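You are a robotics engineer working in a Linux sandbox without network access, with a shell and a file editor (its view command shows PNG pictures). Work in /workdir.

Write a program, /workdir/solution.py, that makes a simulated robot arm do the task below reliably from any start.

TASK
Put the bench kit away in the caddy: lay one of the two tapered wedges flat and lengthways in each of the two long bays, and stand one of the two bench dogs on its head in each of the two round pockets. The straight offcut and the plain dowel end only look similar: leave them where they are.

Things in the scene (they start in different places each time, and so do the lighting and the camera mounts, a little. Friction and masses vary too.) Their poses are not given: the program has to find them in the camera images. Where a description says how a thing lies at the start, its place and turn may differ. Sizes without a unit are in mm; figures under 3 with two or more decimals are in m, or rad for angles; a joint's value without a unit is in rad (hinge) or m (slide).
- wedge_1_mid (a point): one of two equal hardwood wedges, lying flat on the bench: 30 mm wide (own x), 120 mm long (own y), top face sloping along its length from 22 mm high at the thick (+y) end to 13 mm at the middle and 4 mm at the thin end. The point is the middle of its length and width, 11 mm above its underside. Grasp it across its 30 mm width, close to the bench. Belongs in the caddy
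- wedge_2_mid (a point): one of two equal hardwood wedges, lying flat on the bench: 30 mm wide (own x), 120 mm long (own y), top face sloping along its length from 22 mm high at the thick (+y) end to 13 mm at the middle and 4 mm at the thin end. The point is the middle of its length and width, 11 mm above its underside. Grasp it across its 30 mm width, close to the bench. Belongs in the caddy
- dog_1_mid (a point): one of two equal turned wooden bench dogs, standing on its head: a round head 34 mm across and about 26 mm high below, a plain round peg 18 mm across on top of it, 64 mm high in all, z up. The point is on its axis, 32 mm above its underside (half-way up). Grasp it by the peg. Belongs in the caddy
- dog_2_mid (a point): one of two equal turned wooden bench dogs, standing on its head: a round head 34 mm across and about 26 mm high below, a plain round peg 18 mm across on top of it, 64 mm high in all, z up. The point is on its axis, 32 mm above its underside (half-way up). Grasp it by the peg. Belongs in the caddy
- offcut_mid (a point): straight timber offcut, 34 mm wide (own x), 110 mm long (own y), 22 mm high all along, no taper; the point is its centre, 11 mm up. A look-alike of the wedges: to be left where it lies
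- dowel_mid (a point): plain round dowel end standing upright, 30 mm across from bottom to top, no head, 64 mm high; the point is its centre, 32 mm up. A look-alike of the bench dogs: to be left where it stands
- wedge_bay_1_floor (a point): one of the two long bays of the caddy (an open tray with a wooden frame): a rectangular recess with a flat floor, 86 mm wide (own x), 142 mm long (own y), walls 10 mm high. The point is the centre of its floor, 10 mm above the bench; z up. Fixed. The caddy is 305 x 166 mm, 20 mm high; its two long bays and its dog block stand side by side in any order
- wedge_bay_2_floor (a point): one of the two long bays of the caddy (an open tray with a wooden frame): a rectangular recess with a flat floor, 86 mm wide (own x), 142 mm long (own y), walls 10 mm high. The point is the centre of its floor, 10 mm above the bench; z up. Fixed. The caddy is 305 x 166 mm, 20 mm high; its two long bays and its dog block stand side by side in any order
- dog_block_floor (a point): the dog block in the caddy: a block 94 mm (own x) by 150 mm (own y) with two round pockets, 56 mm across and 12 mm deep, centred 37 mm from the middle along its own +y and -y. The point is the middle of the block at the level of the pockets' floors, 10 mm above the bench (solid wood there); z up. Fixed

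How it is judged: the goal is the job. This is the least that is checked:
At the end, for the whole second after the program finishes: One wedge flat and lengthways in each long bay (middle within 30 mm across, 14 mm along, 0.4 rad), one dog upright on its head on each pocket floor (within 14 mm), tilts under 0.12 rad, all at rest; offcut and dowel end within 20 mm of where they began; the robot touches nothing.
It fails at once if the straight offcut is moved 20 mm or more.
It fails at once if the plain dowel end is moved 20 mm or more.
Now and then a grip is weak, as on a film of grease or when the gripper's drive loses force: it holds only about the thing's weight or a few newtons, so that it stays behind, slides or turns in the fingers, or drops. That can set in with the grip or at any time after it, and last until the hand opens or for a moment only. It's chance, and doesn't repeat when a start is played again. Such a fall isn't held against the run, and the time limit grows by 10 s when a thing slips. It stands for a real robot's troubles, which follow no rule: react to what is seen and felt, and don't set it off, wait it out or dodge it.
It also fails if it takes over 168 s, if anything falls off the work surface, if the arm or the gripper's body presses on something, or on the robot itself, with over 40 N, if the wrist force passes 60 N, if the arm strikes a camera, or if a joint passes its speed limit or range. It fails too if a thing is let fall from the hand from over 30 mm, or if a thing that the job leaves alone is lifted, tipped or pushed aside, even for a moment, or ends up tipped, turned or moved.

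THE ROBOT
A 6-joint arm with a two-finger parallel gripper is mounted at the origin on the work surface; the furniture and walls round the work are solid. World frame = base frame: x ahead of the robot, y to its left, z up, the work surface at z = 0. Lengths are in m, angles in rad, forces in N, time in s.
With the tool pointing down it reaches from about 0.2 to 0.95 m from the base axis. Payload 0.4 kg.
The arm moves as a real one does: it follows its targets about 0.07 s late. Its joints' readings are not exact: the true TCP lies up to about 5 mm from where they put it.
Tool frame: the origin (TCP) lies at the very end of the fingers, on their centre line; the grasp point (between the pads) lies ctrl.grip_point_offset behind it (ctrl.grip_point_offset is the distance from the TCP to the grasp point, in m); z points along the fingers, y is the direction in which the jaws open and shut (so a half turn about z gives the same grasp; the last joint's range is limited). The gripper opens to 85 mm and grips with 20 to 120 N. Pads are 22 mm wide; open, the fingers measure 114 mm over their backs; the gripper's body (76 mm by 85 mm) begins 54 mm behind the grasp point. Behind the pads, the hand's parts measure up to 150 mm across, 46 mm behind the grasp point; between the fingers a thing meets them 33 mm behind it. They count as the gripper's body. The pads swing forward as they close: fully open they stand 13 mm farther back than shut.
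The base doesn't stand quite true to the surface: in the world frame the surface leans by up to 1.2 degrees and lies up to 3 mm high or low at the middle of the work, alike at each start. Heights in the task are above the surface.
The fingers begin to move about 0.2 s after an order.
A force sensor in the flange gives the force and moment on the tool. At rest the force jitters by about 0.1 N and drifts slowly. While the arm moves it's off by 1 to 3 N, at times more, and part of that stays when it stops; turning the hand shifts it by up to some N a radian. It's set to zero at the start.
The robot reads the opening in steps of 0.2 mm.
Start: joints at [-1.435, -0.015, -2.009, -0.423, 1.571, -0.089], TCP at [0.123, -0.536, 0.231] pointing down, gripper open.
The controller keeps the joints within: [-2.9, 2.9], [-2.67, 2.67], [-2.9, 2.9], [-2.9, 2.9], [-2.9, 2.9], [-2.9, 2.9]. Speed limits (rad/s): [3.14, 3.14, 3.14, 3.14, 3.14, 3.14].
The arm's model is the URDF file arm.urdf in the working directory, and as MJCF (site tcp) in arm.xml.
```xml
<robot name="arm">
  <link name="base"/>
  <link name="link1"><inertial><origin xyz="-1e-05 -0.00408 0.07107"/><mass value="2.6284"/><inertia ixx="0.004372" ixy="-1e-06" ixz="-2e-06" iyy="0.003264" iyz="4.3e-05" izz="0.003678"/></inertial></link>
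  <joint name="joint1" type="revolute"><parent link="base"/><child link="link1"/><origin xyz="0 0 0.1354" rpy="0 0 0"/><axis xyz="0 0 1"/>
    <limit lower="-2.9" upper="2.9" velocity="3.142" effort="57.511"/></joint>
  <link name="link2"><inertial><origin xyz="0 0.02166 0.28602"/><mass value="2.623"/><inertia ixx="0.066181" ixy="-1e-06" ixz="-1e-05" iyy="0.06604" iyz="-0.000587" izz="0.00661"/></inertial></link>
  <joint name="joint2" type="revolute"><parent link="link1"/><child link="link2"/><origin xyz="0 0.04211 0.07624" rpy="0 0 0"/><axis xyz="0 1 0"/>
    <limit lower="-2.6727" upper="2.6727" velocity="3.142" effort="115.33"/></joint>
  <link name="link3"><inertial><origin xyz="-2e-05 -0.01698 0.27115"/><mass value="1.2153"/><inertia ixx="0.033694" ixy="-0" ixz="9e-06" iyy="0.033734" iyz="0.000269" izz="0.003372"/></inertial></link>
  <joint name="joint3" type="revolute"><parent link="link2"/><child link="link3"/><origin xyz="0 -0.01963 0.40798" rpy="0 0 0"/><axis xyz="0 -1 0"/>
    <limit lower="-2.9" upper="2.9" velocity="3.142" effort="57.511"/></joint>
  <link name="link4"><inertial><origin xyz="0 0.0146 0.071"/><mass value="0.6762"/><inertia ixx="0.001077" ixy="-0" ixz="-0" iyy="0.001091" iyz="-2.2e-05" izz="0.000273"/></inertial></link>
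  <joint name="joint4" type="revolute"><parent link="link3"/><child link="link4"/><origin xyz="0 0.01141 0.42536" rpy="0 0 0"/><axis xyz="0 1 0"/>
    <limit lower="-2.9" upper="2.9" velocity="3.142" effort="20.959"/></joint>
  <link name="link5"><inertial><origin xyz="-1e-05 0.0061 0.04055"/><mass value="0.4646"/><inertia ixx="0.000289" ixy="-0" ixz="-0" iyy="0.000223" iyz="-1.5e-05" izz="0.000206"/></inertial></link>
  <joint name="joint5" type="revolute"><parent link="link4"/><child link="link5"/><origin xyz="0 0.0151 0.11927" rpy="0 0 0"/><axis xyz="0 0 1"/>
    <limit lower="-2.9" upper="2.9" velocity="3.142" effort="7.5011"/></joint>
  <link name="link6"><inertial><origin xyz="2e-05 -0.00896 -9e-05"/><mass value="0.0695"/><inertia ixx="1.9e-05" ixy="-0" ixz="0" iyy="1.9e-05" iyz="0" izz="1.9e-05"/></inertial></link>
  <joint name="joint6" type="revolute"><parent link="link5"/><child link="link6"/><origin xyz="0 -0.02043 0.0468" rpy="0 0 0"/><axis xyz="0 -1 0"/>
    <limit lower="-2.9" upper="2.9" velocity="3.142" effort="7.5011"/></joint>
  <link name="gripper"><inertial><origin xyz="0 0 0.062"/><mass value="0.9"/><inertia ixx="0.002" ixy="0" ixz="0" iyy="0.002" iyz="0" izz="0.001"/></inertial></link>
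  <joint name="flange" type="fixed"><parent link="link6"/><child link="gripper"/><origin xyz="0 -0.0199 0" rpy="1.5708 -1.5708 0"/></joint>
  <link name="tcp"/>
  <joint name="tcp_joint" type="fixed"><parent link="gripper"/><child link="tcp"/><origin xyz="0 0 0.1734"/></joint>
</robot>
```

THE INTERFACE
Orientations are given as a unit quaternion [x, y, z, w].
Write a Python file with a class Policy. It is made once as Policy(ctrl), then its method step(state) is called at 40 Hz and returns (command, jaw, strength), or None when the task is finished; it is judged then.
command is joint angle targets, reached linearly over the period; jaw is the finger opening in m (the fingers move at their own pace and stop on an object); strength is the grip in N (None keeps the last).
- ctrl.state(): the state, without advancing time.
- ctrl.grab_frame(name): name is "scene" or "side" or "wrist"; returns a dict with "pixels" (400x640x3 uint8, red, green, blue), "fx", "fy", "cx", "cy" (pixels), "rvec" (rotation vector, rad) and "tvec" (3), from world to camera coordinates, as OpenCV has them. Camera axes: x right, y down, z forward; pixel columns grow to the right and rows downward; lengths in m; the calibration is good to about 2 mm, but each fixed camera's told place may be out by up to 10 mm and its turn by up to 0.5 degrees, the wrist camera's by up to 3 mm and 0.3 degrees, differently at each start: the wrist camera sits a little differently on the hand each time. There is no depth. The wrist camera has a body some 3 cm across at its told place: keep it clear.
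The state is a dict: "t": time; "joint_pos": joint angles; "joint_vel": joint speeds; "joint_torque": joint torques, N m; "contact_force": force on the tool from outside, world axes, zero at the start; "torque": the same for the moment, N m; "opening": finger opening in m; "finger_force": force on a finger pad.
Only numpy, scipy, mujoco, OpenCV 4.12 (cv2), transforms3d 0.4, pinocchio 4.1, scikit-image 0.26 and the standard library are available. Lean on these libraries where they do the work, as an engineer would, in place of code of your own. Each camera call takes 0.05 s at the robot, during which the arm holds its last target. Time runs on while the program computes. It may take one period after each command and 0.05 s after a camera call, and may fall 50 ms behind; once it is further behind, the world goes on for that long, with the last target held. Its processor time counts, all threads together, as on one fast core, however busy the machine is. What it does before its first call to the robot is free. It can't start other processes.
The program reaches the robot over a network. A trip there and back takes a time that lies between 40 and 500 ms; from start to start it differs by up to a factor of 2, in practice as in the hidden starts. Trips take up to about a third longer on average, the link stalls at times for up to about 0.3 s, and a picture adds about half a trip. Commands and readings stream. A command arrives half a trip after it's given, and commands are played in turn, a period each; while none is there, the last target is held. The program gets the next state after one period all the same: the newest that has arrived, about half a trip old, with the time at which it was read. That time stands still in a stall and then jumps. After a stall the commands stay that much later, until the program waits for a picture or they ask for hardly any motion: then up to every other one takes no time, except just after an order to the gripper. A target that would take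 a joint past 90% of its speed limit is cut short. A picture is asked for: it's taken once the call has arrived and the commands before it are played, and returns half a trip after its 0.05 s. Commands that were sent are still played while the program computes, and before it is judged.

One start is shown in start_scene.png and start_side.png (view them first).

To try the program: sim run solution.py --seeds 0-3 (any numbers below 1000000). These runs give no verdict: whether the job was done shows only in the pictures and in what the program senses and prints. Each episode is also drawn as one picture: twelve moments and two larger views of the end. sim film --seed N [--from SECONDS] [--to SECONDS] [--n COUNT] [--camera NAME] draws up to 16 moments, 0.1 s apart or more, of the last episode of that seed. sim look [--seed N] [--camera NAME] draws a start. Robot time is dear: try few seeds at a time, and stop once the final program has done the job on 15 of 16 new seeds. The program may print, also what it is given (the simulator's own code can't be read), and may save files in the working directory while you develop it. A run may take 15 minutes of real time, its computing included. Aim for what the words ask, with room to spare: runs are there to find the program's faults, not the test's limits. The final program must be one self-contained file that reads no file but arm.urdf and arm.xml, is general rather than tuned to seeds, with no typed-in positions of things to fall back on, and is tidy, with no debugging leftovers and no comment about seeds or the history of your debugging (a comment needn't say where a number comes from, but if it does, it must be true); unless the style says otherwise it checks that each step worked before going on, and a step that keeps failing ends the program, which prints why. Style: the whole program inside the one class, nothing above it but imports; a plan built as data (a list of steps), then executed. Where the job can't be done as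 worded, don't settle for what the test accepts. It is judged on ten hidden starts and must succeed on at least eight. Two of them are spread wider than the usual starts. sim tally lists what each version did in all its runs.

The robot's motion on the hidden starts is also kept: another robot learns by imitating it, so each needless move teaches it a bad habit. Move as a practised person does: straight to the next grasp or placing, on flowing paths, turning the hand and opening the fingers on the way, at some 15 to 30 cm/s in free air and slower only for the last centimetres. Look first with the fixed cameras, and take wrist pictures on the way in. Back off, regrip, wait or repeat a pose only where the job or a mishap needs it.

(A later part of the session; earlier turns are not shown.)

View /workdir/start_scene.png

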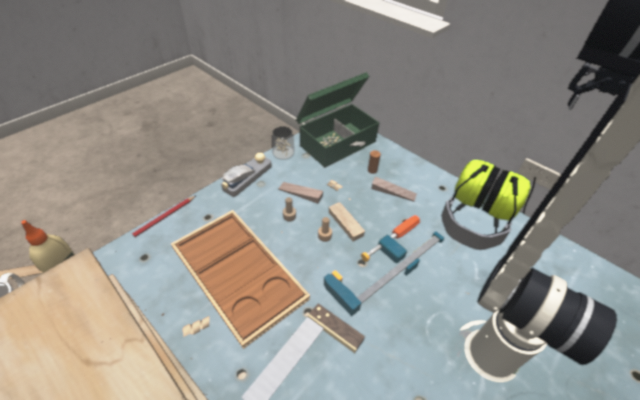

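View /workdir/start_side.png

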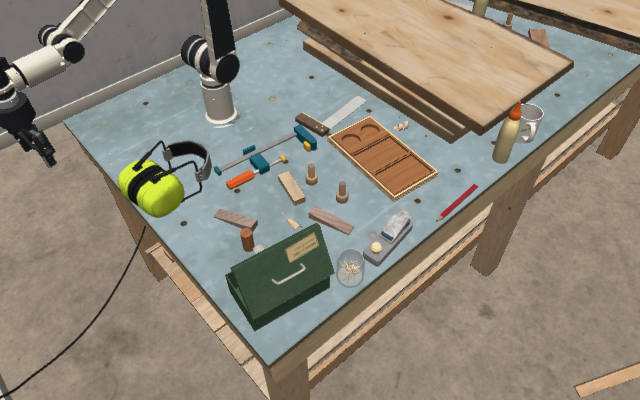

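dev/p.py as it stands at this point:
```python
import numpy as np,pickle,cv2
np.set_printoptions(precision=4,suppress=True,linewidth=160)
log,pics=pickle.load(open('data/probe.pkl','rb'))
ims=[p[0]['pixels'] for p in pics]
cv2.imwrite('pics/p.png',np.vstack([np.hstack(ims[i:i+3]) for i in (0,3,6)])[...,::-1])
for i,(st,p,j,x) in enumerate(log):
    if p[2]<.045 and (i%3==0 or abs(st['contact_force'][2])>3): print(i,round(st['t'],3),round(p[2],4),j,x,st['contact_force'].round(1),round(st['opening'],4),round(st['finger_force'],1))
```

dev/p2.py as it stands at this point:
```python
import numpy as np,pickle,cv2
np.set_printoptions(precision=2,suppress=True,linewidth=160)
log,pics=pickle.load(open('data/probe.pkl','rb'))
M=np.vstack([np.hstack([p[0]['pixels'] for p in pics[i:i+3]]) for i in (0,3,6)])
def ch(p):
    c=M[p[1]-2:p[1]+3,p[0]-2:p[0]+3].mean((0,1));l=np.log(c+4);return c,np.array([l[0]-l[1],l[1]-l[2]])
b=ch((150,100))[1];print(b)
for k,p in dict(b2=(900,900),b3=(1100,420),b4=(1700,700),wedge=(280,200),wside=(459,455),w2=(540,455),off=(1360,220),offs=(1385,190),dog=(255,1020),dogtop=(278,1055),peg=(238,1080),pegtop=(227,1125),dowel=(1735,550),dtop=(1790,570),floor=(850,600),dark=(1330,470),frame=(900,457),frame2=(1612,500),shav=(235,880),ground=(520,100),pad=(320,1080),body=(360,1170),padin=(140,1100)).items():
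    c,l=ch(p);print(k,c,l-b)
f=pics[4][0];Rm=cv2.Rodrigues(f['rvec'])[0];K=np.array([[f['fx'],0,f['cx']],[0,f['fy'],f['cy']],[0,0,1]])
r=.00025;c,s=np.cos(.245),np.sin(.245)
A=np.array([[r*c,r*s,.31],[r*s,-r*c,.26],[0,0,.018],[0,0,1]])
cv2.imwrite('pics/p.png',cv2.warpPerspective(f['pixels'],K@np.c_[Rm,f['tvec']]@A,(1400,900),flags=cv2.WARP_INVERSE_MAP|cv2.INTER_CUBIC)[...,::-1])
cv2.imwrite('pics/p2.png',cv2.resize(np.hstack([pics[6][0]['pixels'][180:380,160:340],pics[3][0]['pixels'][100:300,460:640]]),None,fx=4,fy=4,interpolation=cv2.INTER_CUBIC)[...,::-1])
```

```bash
cd /workdir; cat > solution.py <<'E'
"""Put two wedges and two bench dogs away in the caddy, leaving the look-alikes alone."""
from collections import Counter
from itertools import permutations, product
from types import SimpleNamespace

import cv2
import mujoco
import numpy as np
from scipy import ndimage
from scipy.spatial.transform import Rotation


class Policy:
    """Surveys the bench with the fixed cameras, builds a list of steps and executes it.

    Things are found by fitting their outlines to the pictures. A thing's frame is a 4x4 matrix
    with its origin in the middle of its underside. A hand pose is [x, y, z, yaw, pitch, roll],
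    pointing straight down at zero pitch and roll. Steps are generators that yield once a period
    and return None, or the reason why they failed.
    """

    PERIOD = 0.025
    TRIES = 5

    # Things: how many there are, and their colour as (warmth, pinkness) relative to the bench.
    COUNT = {"wedge": 2, "dog": 2, "offcut": 1, "dowel": 1}
    COLOUR = {"wedge": (0.38, 0.155), "offcut": (0.44, 0.04), "dog": (0.61, 0.07), "dowel": (0.88, 0.11)}
    WIDTH = {"wedge": 0.030, "dog": 0.018}
    MIDDLE = {"wedge": 0.011, "offcut": 0.011, "dog": 0.032, "dowel": 0.032}

    # Caddy, with its own x along its length.
    SECTION, FLOOR, RIM = 0.0975, 0.010, 0.022
    POCKET_OFFSET, POCKET_RADIUS = 0.037, 0.028

    # Hand.
    OPENING = {"wedge": 0.048, "dog": 0.042}
    HOVER = {"wedge": 0.085, "dog": 0.080}
    STRENGTH = 45.0
    TIP_CLEARANCE = 0.0045
    CAMERA = np.array([0.066, 0.026, -0.142])
    DOWN = np.diag([1.0, -1.0, -1.0, 1.0])

    # Motion.
    FAST, DESCENT, SLOW, TURN_RATE = 0.28, 0.16, 0.03, 1.5
    SMOOTHING = 0.4
    HEADROOM = 0.025
    CONTACT = 5.0

    # Height map of the arm's reach.
    CELL, MAP_ORIGIN, MAP_SIZE = 0.005, np.array([0.0, -0.7]), (200, 280)

    def __init__(self, ctrl):
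        self.ctrl = ctrl
        self.model = mujoco.MjModel.from_xml_path("arm.xml")
        self.data = mujoco.MjData(self.model)
        self.shapes = {
            "wedge": [self._block(0.030, 0.120, 0.004, 0.022)],
            "offcut": [self._block(0.034, 0.110, 0.022, 0.022)],
            "dog": [self._cylinder(0.017, 0.0, 0.026), self._cylinder(0.009, 0.026, 0.064)],
            "dowel": [self._cylinder(0.015, 0.0, 0.064)],
            "caddy": [self._block(0.305, 0.166, 0.020, 0.020)],
        }
        self.bench_colour = None
        self.bench_points = {}
        self.plane = np.zeros(3)
        self.things, self.caddy, self.block, self.clutter = [], None, None, None
        self.state = self.joints = self.pose = self.jaw = None
        self.routine = self._work()

    def step(self, state):
        self.state = state
        try:
            next(self.routine)
        except StopIteration:
            return None
        return self.joints.copy(), self.jaw, self.STRENGTH

    # ------------------------------------------------------------------ plan and execution

    def _work(self):
        self.joints = np.array(self.state["joint_pos"])
        self.pose = self._pose_of(self._forward(self.joints), 0.0)
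        self.jaw = float(self.state["opening"])
        failures = Counter()
        plan = [(self._survey, None)]
        while plan:
            action, thing = plan.pop(0)
            fault = yield from action(thing)
            if fault:
                name = action.__name__.strip("_") + (f" ({thing.name})" if thing else "")
                failures[name] += 1
                if failures[name] >= self.TRIES:
                    print(f"Giving up: {name} keeps failing: {fault}")
                    return
                print(f"{name} failed: {fault}")
                plan = self._plan() if self.things else [(self._survey, None)]
            elif action in (self._survey, self._find):
                plan = self._plan()
        print("The kit is in the caddy.")

    def _plan(self):
        """The steps that are left, from what is known now."""
        lost = [thing for thing in self.things if thing.lost]
        if lost:
            return [(self._find, thing) for thing in lost]
        self._assign_slots()
        waiting = [thing for thing in self.things if thing.kind in self.WIDTH and not thing.stowed]
        plan, gone, hand = [], [], self.pose[:2]
        while waiting:
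            def cost(thing):
                place = thing.frame[:2, 3]
                detour = np.linalg.norm(place - hand) - np.linalg.norm(place - self._slot(thing.slot)[:2, 3])
                return detour + self._crowding(thing, gone) - self._crowding(thing, gone + waiting)
            thing = min(waiting, key=cost)
            waiting = [other for other in waiting if other is not thing]
            gone.append(thing)
            hand = self._slot(thing.slot)[:2, 3]
            plan += [(action, thing) for action in (self._approach, self._grip, self._carry, self._set_down)]
        return plan + [(self._inspect, None)]

    def _assign_slots(self):
        """Give each thing a slot of its kind, for the shortest carrying."""
        for kind in self.WIDTH:
            group = [thing for thing in self.things if thing.kind == kind]
            for thing in group:
                thing.slot = next((s for s in self._slots(kind) if self._seated(thing, s)), None)
            if group[0].slot == group[1].slot:
                group[1].slot = None
            for thing in group:
                thing.stowed = thing.slot is not None
            loose = [thing for thing in group if not thing.stowed]
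            free = [s for s in self._slots(kind) if s not in [thing.slot for thing in group]]
            best = min(permutations(free), key=lambda order: sum(
                np.sum((self._slot(s)[:2, 3] - thing.frame[:2, 3]) ** 2) for thing, s in zip(loose, order)))
            for thing, slot in zip(loose, best):
                thing.slot = slot

    def _slots(self, kind):
        if kind == "dog":
            return [(self.block * self.SECTION, side * self.POCKET_OFFSET) for side in (-1, 1)]
        return [(section * self.SECTION, 0.0) for section in (-1, 0, 1) if section != self.block]

    def _slot(self, slot):
        return self.caddy @ self._frame((*slot, self.FLOOR))

    def _seated(self, thing, slot):
        """Whether the thing rests in the slot the way it should."""
        local = np.linalg.inv(self._slot(slot)) @ thing.frame
        x, y, z = local[:3, 3]
        if local[2, 2] < np.cos(0.09) or z > 0.006:
            return False
        if thing.kind == "dog":
            return np.hypot(x, y) < 0.013
        return abs(x) < 0.027 and abs(y) < 0.013 and abs(local[1, 1]) > np.cos(0.33)

    # ------------------------------------------------------------------ steps

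    def _survey(self, _):
        """Find the caddy, the six things and the clutter with the two fixed cameras."""
        yield
        views = [self._picture(name) for name in ("scene", "side")]
        caddies = [self._detect_caddy(view) for view in views]
        if any(caddy is None for caddy in caddies):
            return "the caddy is not in view"
        self.caddy = caddies[0].copy()
        self.caddy[:3, 3] = (caddies[0][:3, 3] + caddies[1][:3, 3]) / 2
        for view, caddy in zip(views, caddies):
            view.shift = self.caddy[:3, 3] - caddy[:3, 3]
            view.matrix = view.matrix @ self._frame(-view.shift)
        self.block = max((-1, 0, 1), key=lambda section: sum(self._pockets(view, section) for view in views))
        things = self._detect_things(views)
        missing = Counter(self.COUNT) - Counter(thing.kind for thing in things)
        if missing:
            return "not found: " + ", ".join(missing)
        self.things = things
        self.clutter = self._carve(views)
        return None

    def _approach(self, thing):
        """Go above the thing, make sure what it is and measure where it lies."""
        self.jaw = self.OPENING[thing.kind]
        grasp = self._choose_grasp(thing)
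        if grasp is None:
            return "it cannot be grasped as it lies"
        yield from self._follow(self._route(self._above(grasp, thing.kind)))
        seen = self._sight(self._picture("wrist"), thing)
        if seen is None:
            thing.lost = True
            return "it is not where it was seen"
        if not self.bench_points:
            self._shift_survey(seen[:2, 3] - thing.frame[:2, 3])
        thing.frame = seen
        if thing.undisturbed:
            self._note_bench(thing.name, seen[:3, 3])
        return None

    def _grip(self, thing):
        """Go down round the thing and close the fingers."""
        grasp = self._choose_grasp(thing)
        if grasp is None:
            return "it cannot be grasped as it lies"
        thing.undisturbed = False
        short = yield from self._descend(grasp)
        if short > 0.007:
            return "the fingers came down on something"
        self.jaw = 0.0
        yield from self._wait(lambda: self.state["finger_force"] > 0.6 * self.STRENGTH
                              or self.state["opening"] < 0.004, 1.2)
        opening, force = self.state["opening"], self.state["finger_force"]
        if abs(opening - self.WIDTH[thing.kind]) > 0.005 or force < 0.3 * self.STRENGTH:
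            yield from self._open(thing)
            return f"no firm hold (opening {opening * 1000:.0f} mm, {force:.0f} N)"
        thing.held = np.linalg.inv(self._frame_of(self.pose)) @ thing.frame
        return None

    def _carry(self, thing):
        """Carry the thing above its slot, and measure the caddy and how the thing sits in the hand."""
        hover = self._above(self._choose_placing(thing, thing.held, self.pose)[1], thing.kind)
        if (yield from self._follow(self._route(hover, thing), lambda: self._dropped(thing))):
            return self._lose(thing)
        view = self._picture("wrist")
        if self._dropped(thing):
            return self._lose(thing)
        self._sight_caddy(view)
        self._sight_held(view, thing)
        return None

    def _set_down(self, thing):
        """Lower the thing into its slot, let go and see that it is seated."""
        yield from self._descend(self._choose_placing(thing, thing.held, self.pose)[1], thing)
        if self._dropped(thing):
            return self._lose(thing)
        thing.frame, thing.held = self._frame_of(self.pose) @ thing.held, None
        yield from self._open(thing)
        if not self._confirm(self._picture("wrist"), thing):
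            return "it is not seated in its slot"
        thing.stowed = True
        return None

    def _inspect(self, _):
        """Withdraw upwards and see that all four things are in their slots."""
        yield from self._follow(self._route(self._lookout(self.caddy[:3, 3])))
        view = self._picture("wrist")
        self._sight_caddy(view)
        wrong = [thing.name for thing in self.things if thing.stowed and not self._confirm(view, thing)]
        return "not seated: " + ", ".join(wrong) if wrong else None

    def _find(self, thing):
        """Look for a thing that got away: from above where it was, then with the fixed cameras."""
        self.jaw = self.OPENING[thing.kind]
        yield from self._follow(self._route(self._lookout(thing.frame[:3, 3])))
        for camera in ("wrist", "scene", "side"):
            found = self._detect_lost(self._picture(camera), thing)
            if found is not None:
                thing.frame, thing.lost = found, False
                return None
        return "it is nowhere to be seen"

    def _dropped(self, thing):
        return self.state["opening"] < self.WIDTH[thing.kind] - 0.008

    def _lose(self, thing):
        thing.frame = self._forward(self.state["joint_pos"]) @ thing.held
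        thing.held, thing.lost = None, True
        return "it slipped out of the fingers"

    def _open(self, thing):
        self.jaw = self.OPENING[thing.kind]
        yield from self._wait(lambda: self.state["opening"] > self.WIDTH[thing.kind] + 0.002, 1.5)

    # ------------------------------------------------------------------ grasps and clearance

    def _grasps(self, thing):
        """Candidate hand frames round the thing, each with a cost."""
        if thing.kind == "wedge":
            if thing.frame[2, 2] < 0.85:
                return []
            balance = 0.014
            return [(thing.frame @ self._frame((0, balance + along, self.TIP_CLEARANCE), yaw) @ self.DOWN,
                     10 * abs(along))
                    for along in (0.0, -0.012, 0.012, 0.024) for yaw in (np.pi / 2, -np.pi / 2)]
        axis = thing.frame[:3, 2]
        tilt, heading = np.arccos(np.clip(axis[2], -1, 1)), np.arctan2(axis[1], axis[0])
        if tilt < 0.1:
            return [(thing.frame @ self._frame((0, 0, 0.033), yaw) @ self.DOWN, 0.0)
                    for yaw in np.linspace(-np.pi, np.pi, 24, endpoint=False)]
        # A fallen dog is taken with the hand leaning one way, and stood up with it leaning the other.
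        grasps = []
        for (yaw, sign), share in product(((heading, 1), (heading + np.pi, -1)), (0.35, 0.5, 0.62)):
            hand = self._frame(thing.frame[:3, 3] + 0.047 * axis, yaw, sign * share * tilt) @ self.DOWN
            hand = hand @ self._frame((0, 0, 0.010))
            lowest = hand[2, 3] - 0.011 * abs(hand[2, 0]) - self._bench_height(hand[:2, 3])
            hand[2, 3] += max(0.0, self.TIP_CLEARANCE - lowest)
            grasps.append((hand, abs(share - 0.5)))
        return grasps

    def _crowding(self, thing, absent):
        """How closely the best grasp of the thing is hemmed in, with the absent things gone."""
        heights = self._margins([thing] + absent)
        return min((self._tightness(hand, thing.kind, heights) + extra for hand, extra in self._grasps(thing)),
                   default=0.0)

    def _choose_grasp(self, thing):
        """The hand pose with the most room and the least turning, there and on to the slot."""
        heights = self._margins([thing])
        options = []
        for hand, extra in self._grasps(thing):
            pose = self._pose_of(hand)
            placing = self._placings(thing, np.linalg.inv(hand) @ thing.frame)
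            onward = min(abs(other[3] - pose[3]) for other, penalty in placing if penalty == 0)
            turning = 0.12 * abs(pose[3] - self.pose[3]) + 0.08 * onward
            options.append((self._tightness(hand, thing.kind, heights) + extra + turning, pose))
        return self._first_reachable(options)[1]

    def _placings(self, thing, held):
        """Candidate hand poses that seat the held thing in its slot, each with a cost."""
        slot = self._slot(thing.slot) @ self._frame((0, 0, 0.0007))
        if thing.kind == "wedge":
            turns = [(0.0, 0.0), (np.pi, 0.0)]
        else:
            # Jaws along the caddy are best: then the wrist camera sees its ends.
            square = np.pi / 2 - np.arctan2(-held[1, 0], held[1, 1]) * -1
            jaws = np.linalg.inv(held)[:3, 1]
            square = -np.arctan2(jaws[1], jaws[0])
            turns = [(square + k * np.pi / 4, 0.3 * (k % 4 != 0)) for k in range(8)]
        placings = []
        for turn, penalty in turns:
            hand = slot @ self._frame(yaw=turn) @ np.linalg.inv(held)
            hand[2, 3] += max(0.0, slot[2, 3] + 0.002 - hand[2, 3] + 0.011 * abs(hand[2, 0]))
            placings.append((self._pose_of(hand), penalty))
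        return placings

    def _choose_placing(self, thing, held, start):
        heights = self._margins([thing])
        options = [(self._tightness(self._frame_of(pose), thing.kind, heights) + penalty
                    + 0.2 * abs(pose[3] - start[3]), pose) for pose, penalty in self._placings(thing, held)]
        best = self._first_reachable(options)
        return best if best[1] is not None else min(options, key=lambda option: option[0])

    def _first_reachable(self, options):
        for cost, pose in sorted(options, key=lambda option: option[0]):
            if self._reachable(pose):
                return cost, pose
        return None, None

    def _hand_points(self, opening):
        """Points round the lower surfaces of the fingers, the gripper and the camera, in the tool frame."""
        half = opening / 2
        finger = [(0.011, half, 0.0), (0.011, half + 0.008, 0.0), (0.011, half + 0.015, -0.008),
                  (0.014, half + 0.024, -0.035), (0.019, half + 0.034, -0.048), (0.019, 0.060 + half / 3, -0.062)]
        body = [(0.038, 0.0, -0.072), (0.038, 0.022, -0.072), (0.032, 0.042, -0.072), (0.02, 0.0, -0.052)]
        points = [(sx * x, sy * y, z) for x, y, z in finger + body for sx in (-1, 0, 1) for sy in (-1, 1)]
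        points += [self.CAMERA + (dx, dy, 0.02) for dx, dy in product((-0.018, 0.0, 0.018), repeat=2)]
        return np.array(points)

    def _tightness(self, hand, kind, margins):
        """A cost that grows as the hand comes near to obstacles."""
        points = self._apply(hand, self._hand_points(self.OPENING[kind]))
        above = points[:, 2] - self._bench_height(hand[:2, 3])
        depths = [np.max(self._lookup(heights, points) - above) for heights in margins]
        return float(np.dot((3.0, 1.0, 0.5, 0.25, 0.12), np.clip(np.array(depths) / 0.01, 0, 1)))

    def _margins(self, absent):
        """The height map, grown sideways by 0, 5, 10, 20 and 30 mm."""
        heights = self._heights(absent)
        return [self._grow(heights, cells) for cells in (0, 1, 2, 4, 6)]

    def _heights(self, absent):
        """The height of everything above the bench, leaving out the absent things."""
        def cells(frame, points):
            xy = (self._apply(frame, points)[:, :2] - self.MAP_ORIGIN) / self.CELL
            return cv2.convexHull(np.round(xy[:, ::-1]).astype(np.int32))

        heights = self.clutter.copy()
        cv2.fillConvexPoly(heights, cells(self.caddy, self.shapes["caddy"][0]), self.RIM)
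        for slot in self._slots("wedge"):
            cv2.fillConvexPoly(heights, cells(self._slot(slot), self._block(0.082, 0.138, 0, 0)), self.FLOOR)
        for thing in self.things:
            if thing.lost or any(thing is other for other in absent):
                continue
            for part in self.shapes[thing.kind]:
                top = self._apply(thing.frame, part)[:, 2].max() - self._bench_height(thing.frame[:2, 3])
                layer = cv2.fillConvexPoly(np.zeros_like(heights), cells(thing.frame, part), float(top))
                np.maximum(heights, layer, out=heights)
        return heights

    @staticmethod
    def _grow(heights, cells):
        return cv2.dilate(heights, cv2.getStructuringElement(cv2.MORPH_ELLIPSE, (2 * cells + 1,) * 2))

    def _lookup(self, heights, points):
        index = np.round((points[..., :2] - self.MAP_ORIGIN) / self.CELL).astype(int)
        index = np.clip(index, 0, np.array(self.MAP_SIZE) - 1)
        return heights[index[..., 0], index[..., 1]]

    def _carve(self, views):
        """Clutter heights: columns that stand on the bench and hide it from both cameras."""
        hidden = []
        for view in views:
            mask = ((np.hypot(view.warmth, view.pinkness) > 0.1) | (view.light < 0.5)).astype(np.uint8)
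            known = self._silhouette(view, "caddy", self.caddy)
            for thing in self.things:
                known |= self._silhouette(view, thing.kind, thing.frame)
            mask[cv2.dilate(known, np.ones((7, 7), np.uint8)) > 0] = 0
            mask = cv2.morphologyEx(mask, cv2.MORPH_OPEN, np.ones((3, 3), np.uint8))
            hidden.append(cv2.morphologyEx(mask, cv2.MORPH_CLOSE, np.ones((7, 7), np.uint8)))
        standing = np.ones(self.MAP_SIZE, np.uint8)
        heights = np.zeros(self.MAP_SIZE, np.float32)
        for z in np.arange(0.005, 0.2, 0.01):
            layer = np.array([[0, self.CELL, self.MAP_ORIGIN[0]], [self.CELL, 0, self.MAP_ORIGIN[1]],
                              [0, 0, z], [0, 0, 1]])
            for view, mask in zip(views, hidden):
                standing &= cv2.warpPerspective(mask, view.matrix @ layer, self.MAP_SIZE[::-1],
                                                flags=cv2.WARP_INVERSE_MAP | cv2.INTER_NEAREST)
            heights += 0.01 * standing
        return heights

    def _shift_survey(self, offset):
        """Move all that the fixed cameras saw by the error that the wrist camera has shown."""
        for frame in [self.caddy] + [thing.frame for thing in self.things]:
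            frame[:2, 3] += offset / 2
        self.clutter = ndimage.shift(self.clutter, offset / 2 / self.CELL, order=0)

    def _note_bench(self, name, point):
        """Refit the bench plane with one more measured point on it."""
        self.bench_points[name] = point.copy()
        points = np.array(list(self.bench_points.values()))
        rows = np.c_[np.ones(len(points)), points[:, 0] - 0.5, points[:, 1]] / 0.0012
        prior = np.diag(1 / np.array([0.004, 0.012, 0.012]) ** 2)
        self.plane = np.linalg.solve(rows.T @ rows + prior, rows.T @ points[:, 2] / 0.0012)

    def _bench_height(self, xy):
        return self.plane[0] + self.plane[1] * (xy[..., 0] - 0.5) + self.plane[2] * xy[..., 1]

    # ------------------------------------------------------------------ motion

    def _above(self, pose, kind):
        return np.array([pose[0], pose[1], pose[2] + self.HOVER[kind], pose[3], 0.0, 0.0])

    def _lookout(self, point):
        """A pose from which the wrist camera has a wide view round the point, clear of the fingers."""
        yaw = self.pose[3]
        back = self._frame(yaw=yaw)[:2, :2] @ (0.03, -0.02)
        return np.array([*(point[:2] - back), 0.19, yaw, 0.0, 0.0])

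    def _route(self, goal, carried=None):
        """A short arch from here to the goal that clears everything beneath the hand and its load."""
        heights = self._grow(self._heights([carried]), 2)
        points = self._hand_points(self.WIDTH[carried.kind] if carried else self.jaw)
        if carried:
            load = np.vstack([self._inside(carried.kind)] + self.shapes[carried.kind])
            points = np.vstack([points, self._apply(carried.held, load)])
        start = self.pose
        share = np.linspace(0, 1, 33)
        straight = start + share[:, None] * (goal - start)
        offsets = points @ (Rotation.from_euler("ZYX", straight[:, 3:]).as_matrix()
                            @ self.DOWN[:3, :3]).transpose(0, 2, 1)
        sideways = np.array([start[1] - goal[1], goal[0] - start[0]])
        routes = []
        for bow in (0.0, 0.08, -0.08, 0.16, -0.16):
            path = straight.copy()
            path[:, :2] += bow * np.sin(np.pi * share)[:, None] * sideways
            if bow and np.hypot(path[:, 0], path[:, 1]).min() < 0.3:
                continue
            under = self._lookup(heights, path[:, None, :3] + offsets) - offsets[..., 2]
            needed = under.max(axis=1) + self._bench_height(path[:, :2]) + self.HEADROOM
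            needed[0] = max(needed[0], start[2])
            needed[share > 0.4] = np.maximum(needed[share > 0.4], min(goal[2], start[2] + 0.1))
            needed[-1] = max(needed[-1], goal[2])
            path[:, 2] = self._arch(share, needed)
            path = np.vstack([start, path])
            routes.append((np.linalg.norm(np.diff(path[:, :3], axis=0), axis=1).sum() + 0.05 * abs(bow), path))
        path = min(routes, key=lambda route: route[0])[1]
        return self._timed(path, [self.DESCENT] + [self.FAST] * (len(path) - 2))

    @staticmethod
    def _arch(x, y):
        """The lowest concave curve on or above the points."""
        corners = [0]
        while corners[-1] < len(x) - 1:
            i = corners[-1]
            corners.append(i + 1 + int(np.argmax((y[i + 1:] - y[i]) / (x[i + 1:] - x[i]))))
        return np.interp(x, x[corners], y[corners])

    def _timed(self, waypoints, speeds):
        """One pose for each period along the waypoints, with starts, corners and stops rounded."""
        moves = np.diff(waypoints, axis=0)
        durations = np.maximum(np.linalg.norm(moves[:, :3], axis=1) / speeds,
                               np.linalg.norm(moves[:, 3:], axis=1) / self.TURN_RATE)
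        times = np.r_[0, np.cumsum(durations + 1e-6)]
        ticks = np.arange(-self.SMOOTHING, times[-1] + self.SMOOTHING, self.PERIOD)
        window = np.hanning(round(self.SMOOTHING / self.PERIOD) + 2)[1:-1]
        return np.column_stack([np.convolve(np.interp(ticks, times, column), window / window.sum(), "valid")
                                for column in waypoints.T])[2:]

    def _follow(self, path, interrupt=lambda: False):
        """Play a path; brake along it and return True if interrupted."""
        for i, pose in enumerate(path):
            if interrupt():
                for at in np.minimum(i - 1 + np.cumsum(np.linspace(0.9, 0.1, 9)), len(path) - 1):
                    self._command(np.array([np.interp(at, np.arange(len(path)), c) for c in path.T]))
                    yield
                return True
            self._command(pose)
            yield
        return False

    def _descend(self, goal, carried=None):
        """Go down to the goal, slowly at the end, and stop on contact. Returns how far short it ended."""
        lined_up, near = goal.copy(), goal.copy()
        lined_up[2] += 0.6 * max(self.pose[2] - goal[2], 0.02)
        near[2] += 0.008
        path = self._timed(np.array([self.pose, lined_up, near, goal]), [self.DESCENT, self.DESCENT, self.SLOW])
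        unloaded = self.state["contact_force"][2]

        def pressing():
            return self.state["contact_force"][2] - unloaded > self.CONTACT

        for i, pose in enumerate(path):
            if carried and self._dropped(carried):
                yield from self._follow(path[max(i - 1, 0):], lambda: True)
                return 0.0
            if pressing():
                touch = self._forward(self.state["joint_pos"])[2, 3]
                eased = self.pose.copy()
                eased[2] = touch + (0.0 if carried else 0.002)
                for between in np.linspace(self.pose, eased, 5)[1:]:
                    self._command(between)
                    yield
                return touch - goal[2]
            self._command(pose)
            yield
        return 0.0

    def _wait(self, done, limit):
        for _ in range(round(limit / self.PERIOD)):
            if done():
                return
            yield

    def _command(self, pose):
        self.joints = np.clip(self._inverse(pose, self.joints, 3), *self.model.jnt_range.T)
        self.pose = pose

    # ------------------------------------------------------------------ kinematics

    def _forward(self, joints):
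        self.data.qpos[:] = joints
        mujoco.mj_kinematics(self.model, self.data)
        hand = np.eye(4)
        hand[:3, :3], hand[:3, 3] = self.data.site_xmat[0].reshape(3, 3), self.data.site_xpos[0]
        return hand

    def _inverse(self, pose, joints, iterations):
        goal, jacobian = self._frame_of(pose), np.zeros((6, 6))
        for _ in range(iterations):
            hand = self._forward(joints)
            mujoco.mj_comPos(self.model, self.data)
            mujoco.mj_jacSite(self.model, self.data, jacobian[:3], jacobian[3:], 0)
            error = np.r_[goal[:3, 3] - hand[:3, 3], cv2.Rodrigues(goal[:3, :3] @ hand[:3, :3].T)[0].ravel()]
            change = np.linalg.solve(jacobian.T @ jacobian + 1e-5 * np.eye(6), jacobian.T @ error)
            joints = joints + change / max(1.0, np.abs(change).max() / 0.5)
        return joints

    def _reachable(self, pose):
        """Whether the arm can take the pose within its range, with the wrist camera clear of its links."""
        joints = self.joints
        for between in np.linspace(self.pose, pose, 5)[1:]:
            joints = self._inverse(between, joints, 4)
        hand = self._forward(joints)
        links = np.vstack([np.linspace(a, b, 12) for a, b in zip(self.data.xpos[3:6], self.data.xpos[4:7])])
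        camera_gap = np.linalg.norm(links - self._apply(hand, self.CAMERA), axis=1).min()
        return (np.linalg.norm(hand[:3, 3] - pose[:3]) < 0.001 and camera_gap > 0.058
                and np.all(np.abs(joints) < self.model.jnt_range[:, 1] - (0.03, 0.03, 0.02, 0.03, 0.03, 0.15)))

    def _frame_of(self, pose):
        return self._frame(pose[:3], *pose[3:]) @ self.DOWN

    def _pose_of(self, hand, around=None):
        """The pose of a hand frame, its yaw within half a turn of the bearing from the base."""
        angles = Rotation.from_matrix((hand @ self.DOWN)[:3, :3]).as_euler("ZYX")
        bearing = np.arctan2(hand[1, 3], hand[0, 3])
        angles[0] = bearing + (angles[0] - bearing + np.pi) % (2 * np.pi) - np.pi
        return np.r_[hand[:3, 3], angles]

    @staticmethod
    def _frame(origin=(0.0, 0.0, 0.0), yaw=0.0, pitch=0.0, roll=0.0):
        frame = np.eye(4)
        frame[:3, :3], frame[:3, 3] = Rotation.from_euler("ZYX", (yaw, pitch, roll)).as_matrix(), origin
        return frame

    @staticmethod
    def _apply(frame, points):
        return points @ frame[:3, :3].T + frame[:3, 3]

    # ------------------------------------------------------------------ shapes

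    @staticmethod
    def _block(width, length, low, high):
        return np.array([(sx * width / 2, sy * length / 2, z) for sx in (-1, 1)
                         for sy, top in ((-1, low), (1, high)) for z in (0.0, top)])

    @staticmethod
    def _cylinder(radius, bottom, top):
        return np.array([(radius * np.cos(a), radius * np.sin(a), z)
                         for a in np.linspace(0, 2 * np.pi, 24, endpoint=False) for z in (bottom, top)])

    @staticmethod
    def _inside(kind):
        """Points spread through a thing's body."""
        if kind in ("wedge", "offcut"):
            return np.array([(x, y, 0.0065 + 0.075 * y if kind == "wedge" else 0.011)
                             for x in (-0.009, 0.0, 0.009) for y in np.linspace(-0.051, 0.051, 7)])
        ring = [(0.011 * np.cos(a), 0.011 * np.sin(a)) for a in np.arange(6) * np.pi / 3]
        return np.array([(x, y, z) for x, y in ring for z in (0.006, 0.02)]
                        + [(0.0, 0.0, z) for z in np.linspace(0.03, 0.06, 9)])

    def _rests(self, kind, fallen):
        """The frames in which a thing can rest at the origin, at all turns."""
        turns = np.linspace(0, 2 * np.pi, 36, endpoint=False)
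        if kind in ("dog", "dowel"):
            lying = self._frame((0, 0, 0.017), pitch=np.pi / 2)
            return np.array([np.eye(4)] + [self._frame(yaw=yaw) @ lying for yaw in turns[::2] if fallen])
        return np.array([self._frame(yaw=yaw) for yaw in turns[:18]])

    # ------------------------------------------------------------------ pictures

    def _picture(self, camera):
        """Take a picture and express its colours relative to those of the bench."""
        shot = self.ctrl.grab_frame(camera)
        self.state = self.ctrl.state()
        logs = cv2.log(shot["pixels"].astype(np.float32) + 4)
        red, green, blue = cv2.split(cv2.GaussianBlur(logs, (3, 3), 0.6))
        colour = np.column_stack([c[::4, ::4].ravel() for c in (red - green, green - blue, green)])
        bench = (np.abs(colour[:, 0] + 0.12) < 0.1) & (np.abs(colour[:, 1]) < 0.16) & (colour[:, 2] > 4.4)
        if bench.sum() > 300 or self.bench_colour is None:
            for _ in range(3):
                self.bench_colour = np.median(colour[bench], axis=0)
                bench = np.all(np.abs(colour - self.bench_colour) < (0.04, 0.05, 0.5), axis=1)
        redness, yellowness = red - green - self.bench_colour[0], green - blue - self.bench_colour[1]
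        intrinsics = np.array([[shot["fx"], 0, shot["cx"]], [0, shot["fy"], shot["cy"]], [0, 0, 1]])
        view = SimpleNamespace(
            name=camera, pixels=shot["pixels"].astype(np.float32), maps={},
            matrix=intrinsics @ np.c_[cv2.Rodrigues(shot["rvec"])[0], shot["tvec"]],
            warmth=redness + yellowness, pinkness=redness - yellowness,
            light=np.exp(green - self.bench_colour[2]), clear=np.ones(red.shape, np.float32))
        if camera == "wrist":
            view.clear = 1 - self._fingers(view)
        return view

    @staticmethod
    def _fingers(view):
        """The gripper in a wrist picture: the dark, colourless region that rises from its lower edge."""
        dark = ((view.light < 0.62) & (view.warmth < 0.17) | (view.light < 0.2)).astype(np.uint8)
        dark[:200] = 0
        dark = cv2.morphologyEx(dark, cv2.MORPH_OPEN, np.ones((3, 3), np.uint8))
        labels = cv2.connectedComponents(dark)[1]
        fingers = (np.isin(labels, labels[-1]) & (dark > 0)).astype(np.uint8)
        fingers = cv2.morphologyEx(fingers, cv2.MORPH_CLOSE, np.ones((11, 11), np.uint8))
        return cv2.dilate(fingers, np.ones((5, 5), np.uint8)).astype(np.float32)

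    def _likeness(self, view, kind):
        """How well each pixel matches the colour of this kind of thing, from 0 to 1."""
        if kind not in view.maps:
            warmth, pinkness = self.COLOUR[kind]
            view.maps[kind] = np.exp(-0.5 * (((view.warmth - warmth) / 0.13) ** 2
                                             + ((view.pinkness - pinkness) / 0.055) ** 2))
        return view.maps[kind]

    def _foreground(self, view, kind):
        """Pixels that could belong to this kind of thing, shaded or hazy, rather than to what it rests on."""
        if (kind, "loose") not in view.maps:
            def ramp(values, start, end):
                return np.clip((values - start) / (end - start), 0, 1)

            if kind == "caddy":
                mask = ramp(view.warmth, 0.1, 0.3)
            else:
                mask = ramp(view.warmth + view.pinkness, 0.16, 0.36)
                if kind != "dowel":
                    sample = view.warmth[::4, ::4]
                    orange = sample[(sample > 0.72) & (sample < 1.25)]
                    floor = float(np.median(orange)) if orange.size > 300 else 0.95
                    limit = (floor + self.COLOUR[kind][0] + 0.06) / 2
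                    mask *= ramp(view.warmth, limit + 0.05, limit - 0.05)
                if kind in self.WIDTH:
                    mask *= ramp(view.pinkness - self.COLOUR[kind][1], -0.13, -0.07)
            view.maps[kind, "loose"] = mask
        return view.maps[kind, "loose"]

    @staticmethod
    def _project(view, points):
        image = points @ view.matrix[:, :3].T + view.matrix[:, 3]
        return image[..., :2] / np.maximum(image[..., 2:], 0.01)

    @staticmethod
    def _on_plane(view, pixels, z):
        """Where the rays through these pixels meet the level z."""
        homography = np.c_[view.matrix[:, :2], view.matrix[:, 2] * z + view.matrix[:, 3]]
        points = np.c_[pixels, np.ones(len(pixels))] @ np.linalg.inv(homography).T
        return points[:, :2] / points[:, 2:]

    @staticmethod
    def _sample(image, pixels):
        """Image values at a two-dimensional array of pixel positions; zero outside the picture."""
        return cv2.remap(image, pixels.astype(np.float32), None, cv2.INTER_LINEAR)

    def _silhouette(self, view, kind, frame):
        mask = np.zeros(view.light.shape, np.uint8)
        for part in self.shapes[kind]:
            corners = np.round(self._project(view, self._apply(frame, part))).astype(np.int32)
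            cv2.fillConvexPoly(mask, cv2.convexHull(corners), 1)
        return mask

    # ------------------------------------------------------------------ outline fitting

    def _outline(self, view, kind, frame):
        """Points in space along a thing's outline as the camera sees it, and their outward image normals."""
        parts = []
        for part in self.shapes[kind]:
            corners = self._apply(frame, part)
            pixels = self._project(view, corners)
            order = cv2.convexHull(pixels.astype(np.float32), returnPoints=False).ravel()
            order = np.append(order, order[0])
            corners, pixels = corners[order], pixels[order]
            sides = np.diff(pixels, axis=0)
            lengths = np.linalg.norm(sides, axis=1) + 1e-9
            normals = sides[:, ::-1] * (1, -1) / lengths[:, None]
            arc = np.r_[0, np.cumsum(lengths)]
            at = np.linspace(0, arc[-1], int(np.clip(arc[-1] / 3, 24, 240)), endpoint=False)
            side = np.searchsorted(arc, at, "right") - 1
            share = ((at - arc[side]) / lengths[side])[:, None]
            points = corners[side] * (1 - share) + corners[side + 1] * share
            parts.append((points, normals[side], normals, np.sum(normals * pixels[:-1], axis=1)))
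        kept = []
        for part in parts:
            keep = np.ones(len(part[0]), bool)
            for other in parts:
                if other is not part:
                    keep &= np.max(self._project(view, part[0]) @ other[2].T - other[3], axis=1) > 0.5
            kept.append((part[0][keep], part[1][keep]))
        return np.vstack([points for points, _ in kept]), np.vstack([normals for _, normals in kept])

    def _edges(self, view, kind, pixels, normals, reach):
        """Along each normal: how far off the thing's edge is, how distinct, and whether it could be seen."""
        steps = np.arange(-reach - 3, reach + 4)
        lines = pixels[:, None] + steps[:, None] * normals[:, None]
        inside = self._sample(self._foreground(view, kind), lines)
        clear = ndimage.minimum_filter1d(self._sample(view.clear, lines), 5, axis=1) > 0.9
        fall = (ndimage.correlate1d(inside, np.array([1, 1, 1, 0, -1, -1, -1]) / 3, axis=1) * clear)[:, 3:-3]
        best = np.argmax(fall * (1 - 0.3 * (steps[3:-3] / reach) ** 2), axis=1)
        rows = np.arange(len(best))
        # The edge lies at the centroid of the colour change round the best step.
        change = np.sum(np.diff(self._sample(view.pixels, lines), axis=1) ** 2, axis=2) + 1e-6
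        near = best[:, None] + np.arange(1, 5)
        weights = change[rows[:, None], near]
        offsets = np.sum(weights * (steps[near] + 0.5), axis=1) / weights.sum(axis=1)
        return offsets, np.clip((fall[rows, best] - 0.2) / 0.4, 0, 1), clear[:, reach + 3]

    def _fit(self, view, kind, frame, spread, reaches, axes=np.eye(3)):
        """Fit a thing's outline to the picture, starting from a frame.

        spread is how far off the start may be, in shift along and turn about the given axes.
        Returns the frame and the share of its visible outline that lies on an edge.
        """
        frame, moved = frame.copy(), np.zeros(6)
        prior = 1 / np.array(spread) ** 2
        for reach in reaches:
            points, normals = self._outline(view, kind, frame)
            pixels = self._project(view, points)
            offsets, strength, visible = self._edges(view, kind, pixels, normals, reach)
            depth = points @ view.matrix[2, :3] + view.matrix[2, 3]
            along = np.sum(normals * pixels, axis=1)
            pull = (normals @ view.matrix[:2, :3] - along[:, None] * view.matrix[2, :3]) / depth[:, None]
            jacobian = np.c_[pull @ axes, np.cross(points - frame[:3, 3], pull) @ axes]
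            change = np.zeros(6)
            for scale in np.maximum(0.7, reach * np.array([0.7, 0.4, 0.2, 0.15])):
                weights = 0.5 * strength / (1 + ((offsets - jacobian @ change) / scale) ** 2) ** 2
                weighted = jacobian.T * weights
                change = np.linalg.solve(weighted @ jacobian + np.diag(prior), weighted @ offsets - prior * moved)
            moved += change
            frame[:3, 3] += axes @ change[:3]
            frame[:3, :3] = cv2.Rodrigues(axes @ change[3:])[0] @ frame[:3, :3]
        agreement = strength * np.exp(-0.5 * (offsets - jacobian @ change) ** 2)
        return frame, float(agreement[visible].sum() / max(visible.sum(), 0.35 * len(visible)))

    def _fill(self, view, kind, frame):
        """How well the visible part of a thing's body has the colour of its kind."""
        pixels = self._project(view, self._apply(frame, self._inside(kind)))[None]
        clear = self._sample(view.clear, pixels)
        return float(np.sum(self._sample(self._likeness(view, kind), pixels) * clear) / max(clear.sum(), 4.0))

    def _proposals(self, view, kind, rests, allowed, count, lift=0.0):
        """The most promising frames for a thing, at places (n x 2) that allowed() accepts."""
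        likeness = self._likeness(view, kind) * view.clear
        stride = 4 if view.name == "wrist" else 2
        pixels = np.argwhere(cv2.blur(likeness, (3, 3))[::stride, ::stride] > 0.4)[:, ::-1] * stride
        places = self._on_plane(view, pixels, 0.013 + lift)
        places = np.unique(np.round(places[allowed(places)] / 0.005), axis=0)[:6000] * 0.005
        if not len(places):
            return []
        places = np.c_[places, np.full(len(places), lift)]
        body = self._inside(kind)
        if kind in ("wedge", "offcut"):
            around = np.array([(x, y, 0.01) for x in (-0.032, 0.032) for y in (-0.04, 0.0, 0.04)]
                              + [(x, y, 0.01) for x in (-0.008, 0.008) for y in (-0.07, 0.07)])
        else:
            around = self._cylinder(0.03, 0.01, 0.05)[::5]
        scores = []
        for rest in rests:
            centred = rest[:3, 3] * (0, 0, 1) - np.r_[(rest[:3, :3] @ (0, 0, 0.013))[:2], 0]
            offsets = np.vstack([body, around]) @ rest[:3, :3].T + centred
            values = self._sample(likeness, self._project(view, places[:, None] + offsets))
            scores.append(values[:, :len(body)].mean(axis=1) - 0.7 * values[:, len(body):].mean(axis=1))
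        scores, frames = np.array(scores), []
        while len(frames) < count and scores.max() > 0.12:
            which, where = np.unravel_index(np.argmax(scores), scores.shape)
            frame = rests[which].copy()
            frame[:3, 3] += places[where] - np.r_[(frame[:3, :3] @ (0, 0, 0.013))[:2], 0]
            frames.append(frame)
            scores[:, np.linalg.norm(places - places[where], axis=1) < (0.035 if kind in ("wedge", "offcut") else 0.02)] = -1
        return frames

    def _refine(self, view, kind, frame, spread):
        """Fit a proposal (a wedge both ways round); returns a score and the frame."""
        reaches = (14, 8, 4, 3, 2) if view.name == "wrist" else (5, 3, 2, 2)
        starts = [frame, frame @ self._frame(yaw=np.pi)] if kind == "wedge" else [frame]
        frame, support = max((self._fit(view, kind, start, spread, reaches) for start in starts),
                             key=lambda fit: fit[1])
        return support * np.sqrt(self._fill(view, kind, frame)), frame

    def _middle(self, kind, frame):
        return self._apply(frame, np.array([0.0, 0.0, self.MIDDLE[kind]]))

    # ------------------------------------------------------------------ fixed cameras

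    def _detect_caddy(self, view):
        """The caddy is the orange patch that best matches its size."""
        orange = ((view.warmth > 0.66) & (view.warmth < 1.3) & (np.abs(view.pinkness - 0.08) < 0.14)).astype(np.uint8)
        orange = cv2.morphologyEx(orange, cv2.MORPH_CLOSE, np.ones((3, 3), np.uint8))
        orange = cv2.morphologyEx(orange, cv2.MORPH_OPEN, np.ones((15, 15), np.uint8))
        best, best_support = None, 0.3
        for contour in cv2.findContours(orange, cv2.RETR_EXTERNAL, cv2.CHAIN_APPROX_NONE)[0]:
            centre, (a, b), angle = cv2.minAreaRect(self._on_plane(view, contour[:, 0], 0.02).astype(np.float32))
            if abs(max(a, b) - 0.28) < 0.05 and abs(min(a, b) - 0.145) < 0.04:
                start = self._frame((*centre, 0.0), np.radians(angle) + (np.pi / 2 if a < b else 0.0))
                frame, support = self._fit(view, "caddy", start, (0.02, 0.02, 1e-4, 1e-4, 1e-4, 0.2), (10, 6, 3, 3))
                if support > best_support:
                    best, best_support = frame, support
        return best

    def _pockets(self, view, section):
        """How clearly the shaded far walls of two round pockets show in this section of the caddy."""
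        eye = np.linalg.solve(view.matrix[:, :3], -view.matrix[:, 3])
        contrast = 0.0
        for side in (-1, 1):
            pocket = self._slot((section * self.SECTION, side * self.POCKET_OFFSET))[:3, 3]
            away = np.arctan2(pocket[1] - eye[1], pocket[0] - eye[0]) + np.linspace(-1.1, 1.1, 15)
            rays = np.c_[np.cos(away), np.sin(away), np.zeros(len(away))]
            radii = self.POCKET_RADIUS + np.array([-0.014, -0.003, 0.0, 0.003, 0.014])
            light = self._sample(view.light, self._project(view, pocket + (0, 0, 0.006) + radii[:, None, None] * rays))
            contrast += np.median(1 - light[1:4].min(axis=0) / np.maximum(light[[0, 4]].min(axis=0), 0.01))
        return contrast

    def _detect_things(self, views):
        """The best-scoring things of each kind, with the two views backing each other up."""
        def allowed(places):
            local = np.abs((places - self.caddy[:2, 3]) @ self.caddy[:2, :2])
            reach = np.hypot(places[:, 0], places[:, 1])
            return (reach > 0.22) & (reach < 0.85) & (places[:, 0] > 0.1) & np.any(local > (0.155, 0.086), axis=1)

        spread, candidates = (0.01, 0.01, 1e-4, 1e-4, 1e-4, 0.2), []
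        for kind, count in self.COUNT.items():
            rests = self._rests(kind, False)
            first, second = ([self._refine(view, kind, frame, spread)
                              for frame in self._proposals(view, kind, rests, allowed, count + 3)] for view in views)
            candidates += [(score, kind, frame) for score, frame in first + second]
            for (score, frame), (other_score, other) in product(first, second):
                if np.linalg.norm(frame[:2, 3] - other[:2, 3]) < 0.02:
                    merged = (frame if score > other_score else other).copy()
                    merged[:3, 3] = np.average([frame[:3, 3], other[:3, 3]], 0, [score ** 2 + 1e-6, other_score ** 2])
                    candidates.append((score + other_score, kind, merged))
        things, found = [], Counter()
        for score, kind, frame in sorted(candidates, key=lambda candidate: -candidate[0]):
            taken = any(np.linalg.norm(frame[:2, 3] - thing.frame[:2, 3]) < 0.035 for thing in things)
            if score > 0.2 and found[kind] < self.COUNT[kind] and not taken:
                found[kind] += 1
                things.append(SimpleNamespace(name=f"{kind} {found[kind]}", kind=kind, frame=frame, slot=None, score=score,
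                                              held=None, stowed=False, lost=False, undisturbed=True))
        return things

    # ------------------------------------------------------------------ wrist camera

    def _on_bench(self, frame):
        """A frame given relative to a level bench, moved onto the bench as measured."""
        lean = self._frame(pitch=-self.plane[1], roll=self.plane[2])
        result = frame.copy()
        result[:3, :3] = lean[:3, :3] @ frame[:3, :3]
        result[2, 3] += self._bench_height(frame[:2, 3])
        return result

    def _sight(self, view, thing):
        """The frame of the thing below the hand, or None if it is not there."""
        def near(places):
            return np.linalg.norm(places - thing.frame[:2, 3], axis=1) < 0.035

        spread = (0.01, 0.01, 0.004, 0.006, 0.006, 0.2)
        starts = self._proposals(view, thing.kind, self._rests(thing.kind, False), near, 2)
        fits = [self._refine(view, thing.kind, self._on_bench(start), spread) for start in starts]
        score, frame = max(fits, key=lambda fit: fit[0], default=(0.0, None))
        return frame if score > 0.3 else None

    def _sight_caddy(self, view):
        first = "caddy" not in self.bench_points
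        start = self._on_bench(self._frame((*self.caddy[:2, 3], 0.0), np.arctan2(self.caddy[1, 0], self.caddy[0, 0])))
        spread = (0.01, 0.01, 0.004, 0.004, 0.004, 0.03) if first else (0.003, 0.003, 0.002, 0.003, 0.003, 0.01)
        frame, support = self._fit(view, "caddy", start, spread, (30, 18, 8, 4, 3) if first else (12, 6, 3, 3))
        if support > 0.3:
            self.caddy = frame
            self._note_bench("caddy", frame[:3, 3])

    def _sight_held(self, view, thing):
        hand = self._forward(self.state["joint_pos"])
        spread = (0.004, 0.002, 0.002, 0.01, 0.05, 0.02)
        frame, support = self._fit(view, thing.kind, hand @ thing.held, spread, (12, 6, 3, 2), hand[:3, :3])

    def _confirm(self, view, thing):
        frame, support = self._fit(view, thing.kind, thing.frame, (0.005, 0.005, 0.002, 0.02, 0.02, 0.1), (12, 6, 3, 2))
        return True

    def _detect_lost(self, view, thing):
        return None
E
cat > dev/off.py <<'E'
import sys; sys.path.insert(0,'/workdir')
import numpy as np, pickle, glob, cv2, time
from solution import Policy
np.set_printoptions(precision=4,suppress=True,linewidth=170)
class C:
    grip_point_offset=.0187
    def __init__(s,D): s.D=D
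    def grab_frame(s,n): return s.D[n]
    def state(s): return s.D['st']
def draw(p,view,items,sc=2):
    im=cv2.resize(view.pixels.astype(np.uint8),None,fx=sc,fy=sc,interpolation=cv2.INTER_CUBIC)
    for k,f in items:
        col=dict(wedge=(255,0,255),dog=(0,255,0),offcut=(255,0,0),dowel=(0,0,255),caddy=(0,0,255))[k]
        for u in p._project(view,p._outline(view,k,f)[0]): cv2.circle(im,tuple(np.round((u+.5)*sc-.5).astype(int).tolist()),1,col,-1)
    return im
if __name__=='__main__':
  fs=sorted(glob.glob('data/cap*'),key=lambda f:int(f.split('cap')[1].split('_')[0]))
  ims=[];hs=[]
  for fn in fs:
    D=pickle.load(open(fn,'rb'));p=Policy(C(D));views=[]
    pic=p._picture;p._picture=lambda n:(views.append(pic(n)),views[-1])[1]
    t=time.process_time();p.step(D['st']);p.step(D['st']);t=time.process_time()-t
    print(fn,round(t,2),p.block,np.array([sum(p._pockets(v,s) for v in views) for s in (-1,0,1)]),[(x.name,round(x.score,2)) for x in p.things])
    it=[(x.kind,x.frame) for x in p.things]+[('caddy',p.caddy)]
    ims.append(draw(p,views[0],it)[260:660,260:960])
    hs.append(cv2.resize(cv2.applyColorMap((p._heights([])[::-1,::-1]*1250).clip(0,255).astype(np.uint8),cv2.COLORMAP_TURBO),None,fx=2,fy=2))
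  while len(ims)%3: ims.append(ims[0]*0)
  cv2.imwrite('pics/p.png',np.vstack([np.hstack(ims[i:i+3]) for i in range(0,min(len(ims),15),3)])[...,::-1])
  cv2.imwrite('pics/p2.png',np.vstack([np.hstack(hs[i:i+3]) for i in range(0,9,3)]))
E
python3 dev/off.py
```

```text
data/cap0_987.pkl 0.59 0 [-0.1742  1.3536 -0.4412] [('wedge 1', np.float64(1.79)), ('offcut 1', np.float64(1.71)), ('dog 1', np.float64(1.67)), ('wedge 2', np.float64(1.59)), ('dowel 1', np.float64(1.39)), ('dog 2', np.float64(0.53))]
data/cap1_988.pkl 0.39 -1 [ 1.4139 -0.2905 -0.3773] [('wedge 1', np.float64(1.74)), ('wedge 2', np.float64(1.71)), ('offcut 1', np.float64(1.52)), ('dog 1', np.float64(1.46)), ('dowel 1', np.float64(0.82)), ('dog 2', np.float64(0.24))]
data/cap2_1025.pkl 0.51 1 [-0.7043 -0.573   1.4383] [('wedge 1', np.float64(1.78)), ('wedge 2', np.float64(1.76)), ('offcut 1', np.float64(1.71)), ('dog 1', np.float64(1.44)), ('dowel 1', np.float64(0.99)), ('dog 2', np.float64(0.55))]
data/cap3_1026.pkl 0.39 -1 [ 1.6736 -0.6616 -0.5342] [('wedge 1', np.float64(1.79)), ('wedge 2', np.float64(1.78)), ('offcut 1', np.float64(1.67)), ('dowel 1', np.float64(1.03)), ('dog 1', np.float64(0.7)), ('dog 2', np.float64(0.51))]
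data/cap4_1030.pkl 0.33 -1 [ 1.7353 -0.7702 -0.7085] [('wedge 1', np.float64(1.85)), ('offcut 1', np.float64(1.83)), ('wedge 2', np.float64(1.7)), ('dog 1', np.float64(1.41)), ('dog 2', np.float64(1.17)), ('dowel 1', np.float64(0.54))]
survey failed: not found: dowel
data/cap5_1028.pkl 0.31 0 [-0.439   1.4046 -0.496 ] []
Traceback (most recent call last):
  File "/workdir/dev/off.py", line 26, in <module>
    hs.append(cv2.resize(cv2.applyColorMap((p._heights([])[::-1,::-1]*1250).clip(0,255).astype(np.uint8),cv2.COLORMAP_TURBO),None,fx=2,fy=2))
                                            ~~~~~~~~~~^^^^
  File "/workdir/solution.py", line 374, in _heights
    heights = self.clutter.copy()
              ^^^^^^^^^^^^^^^^^
AttributeError: 'NoneType' object has no attribute 'copy'
```

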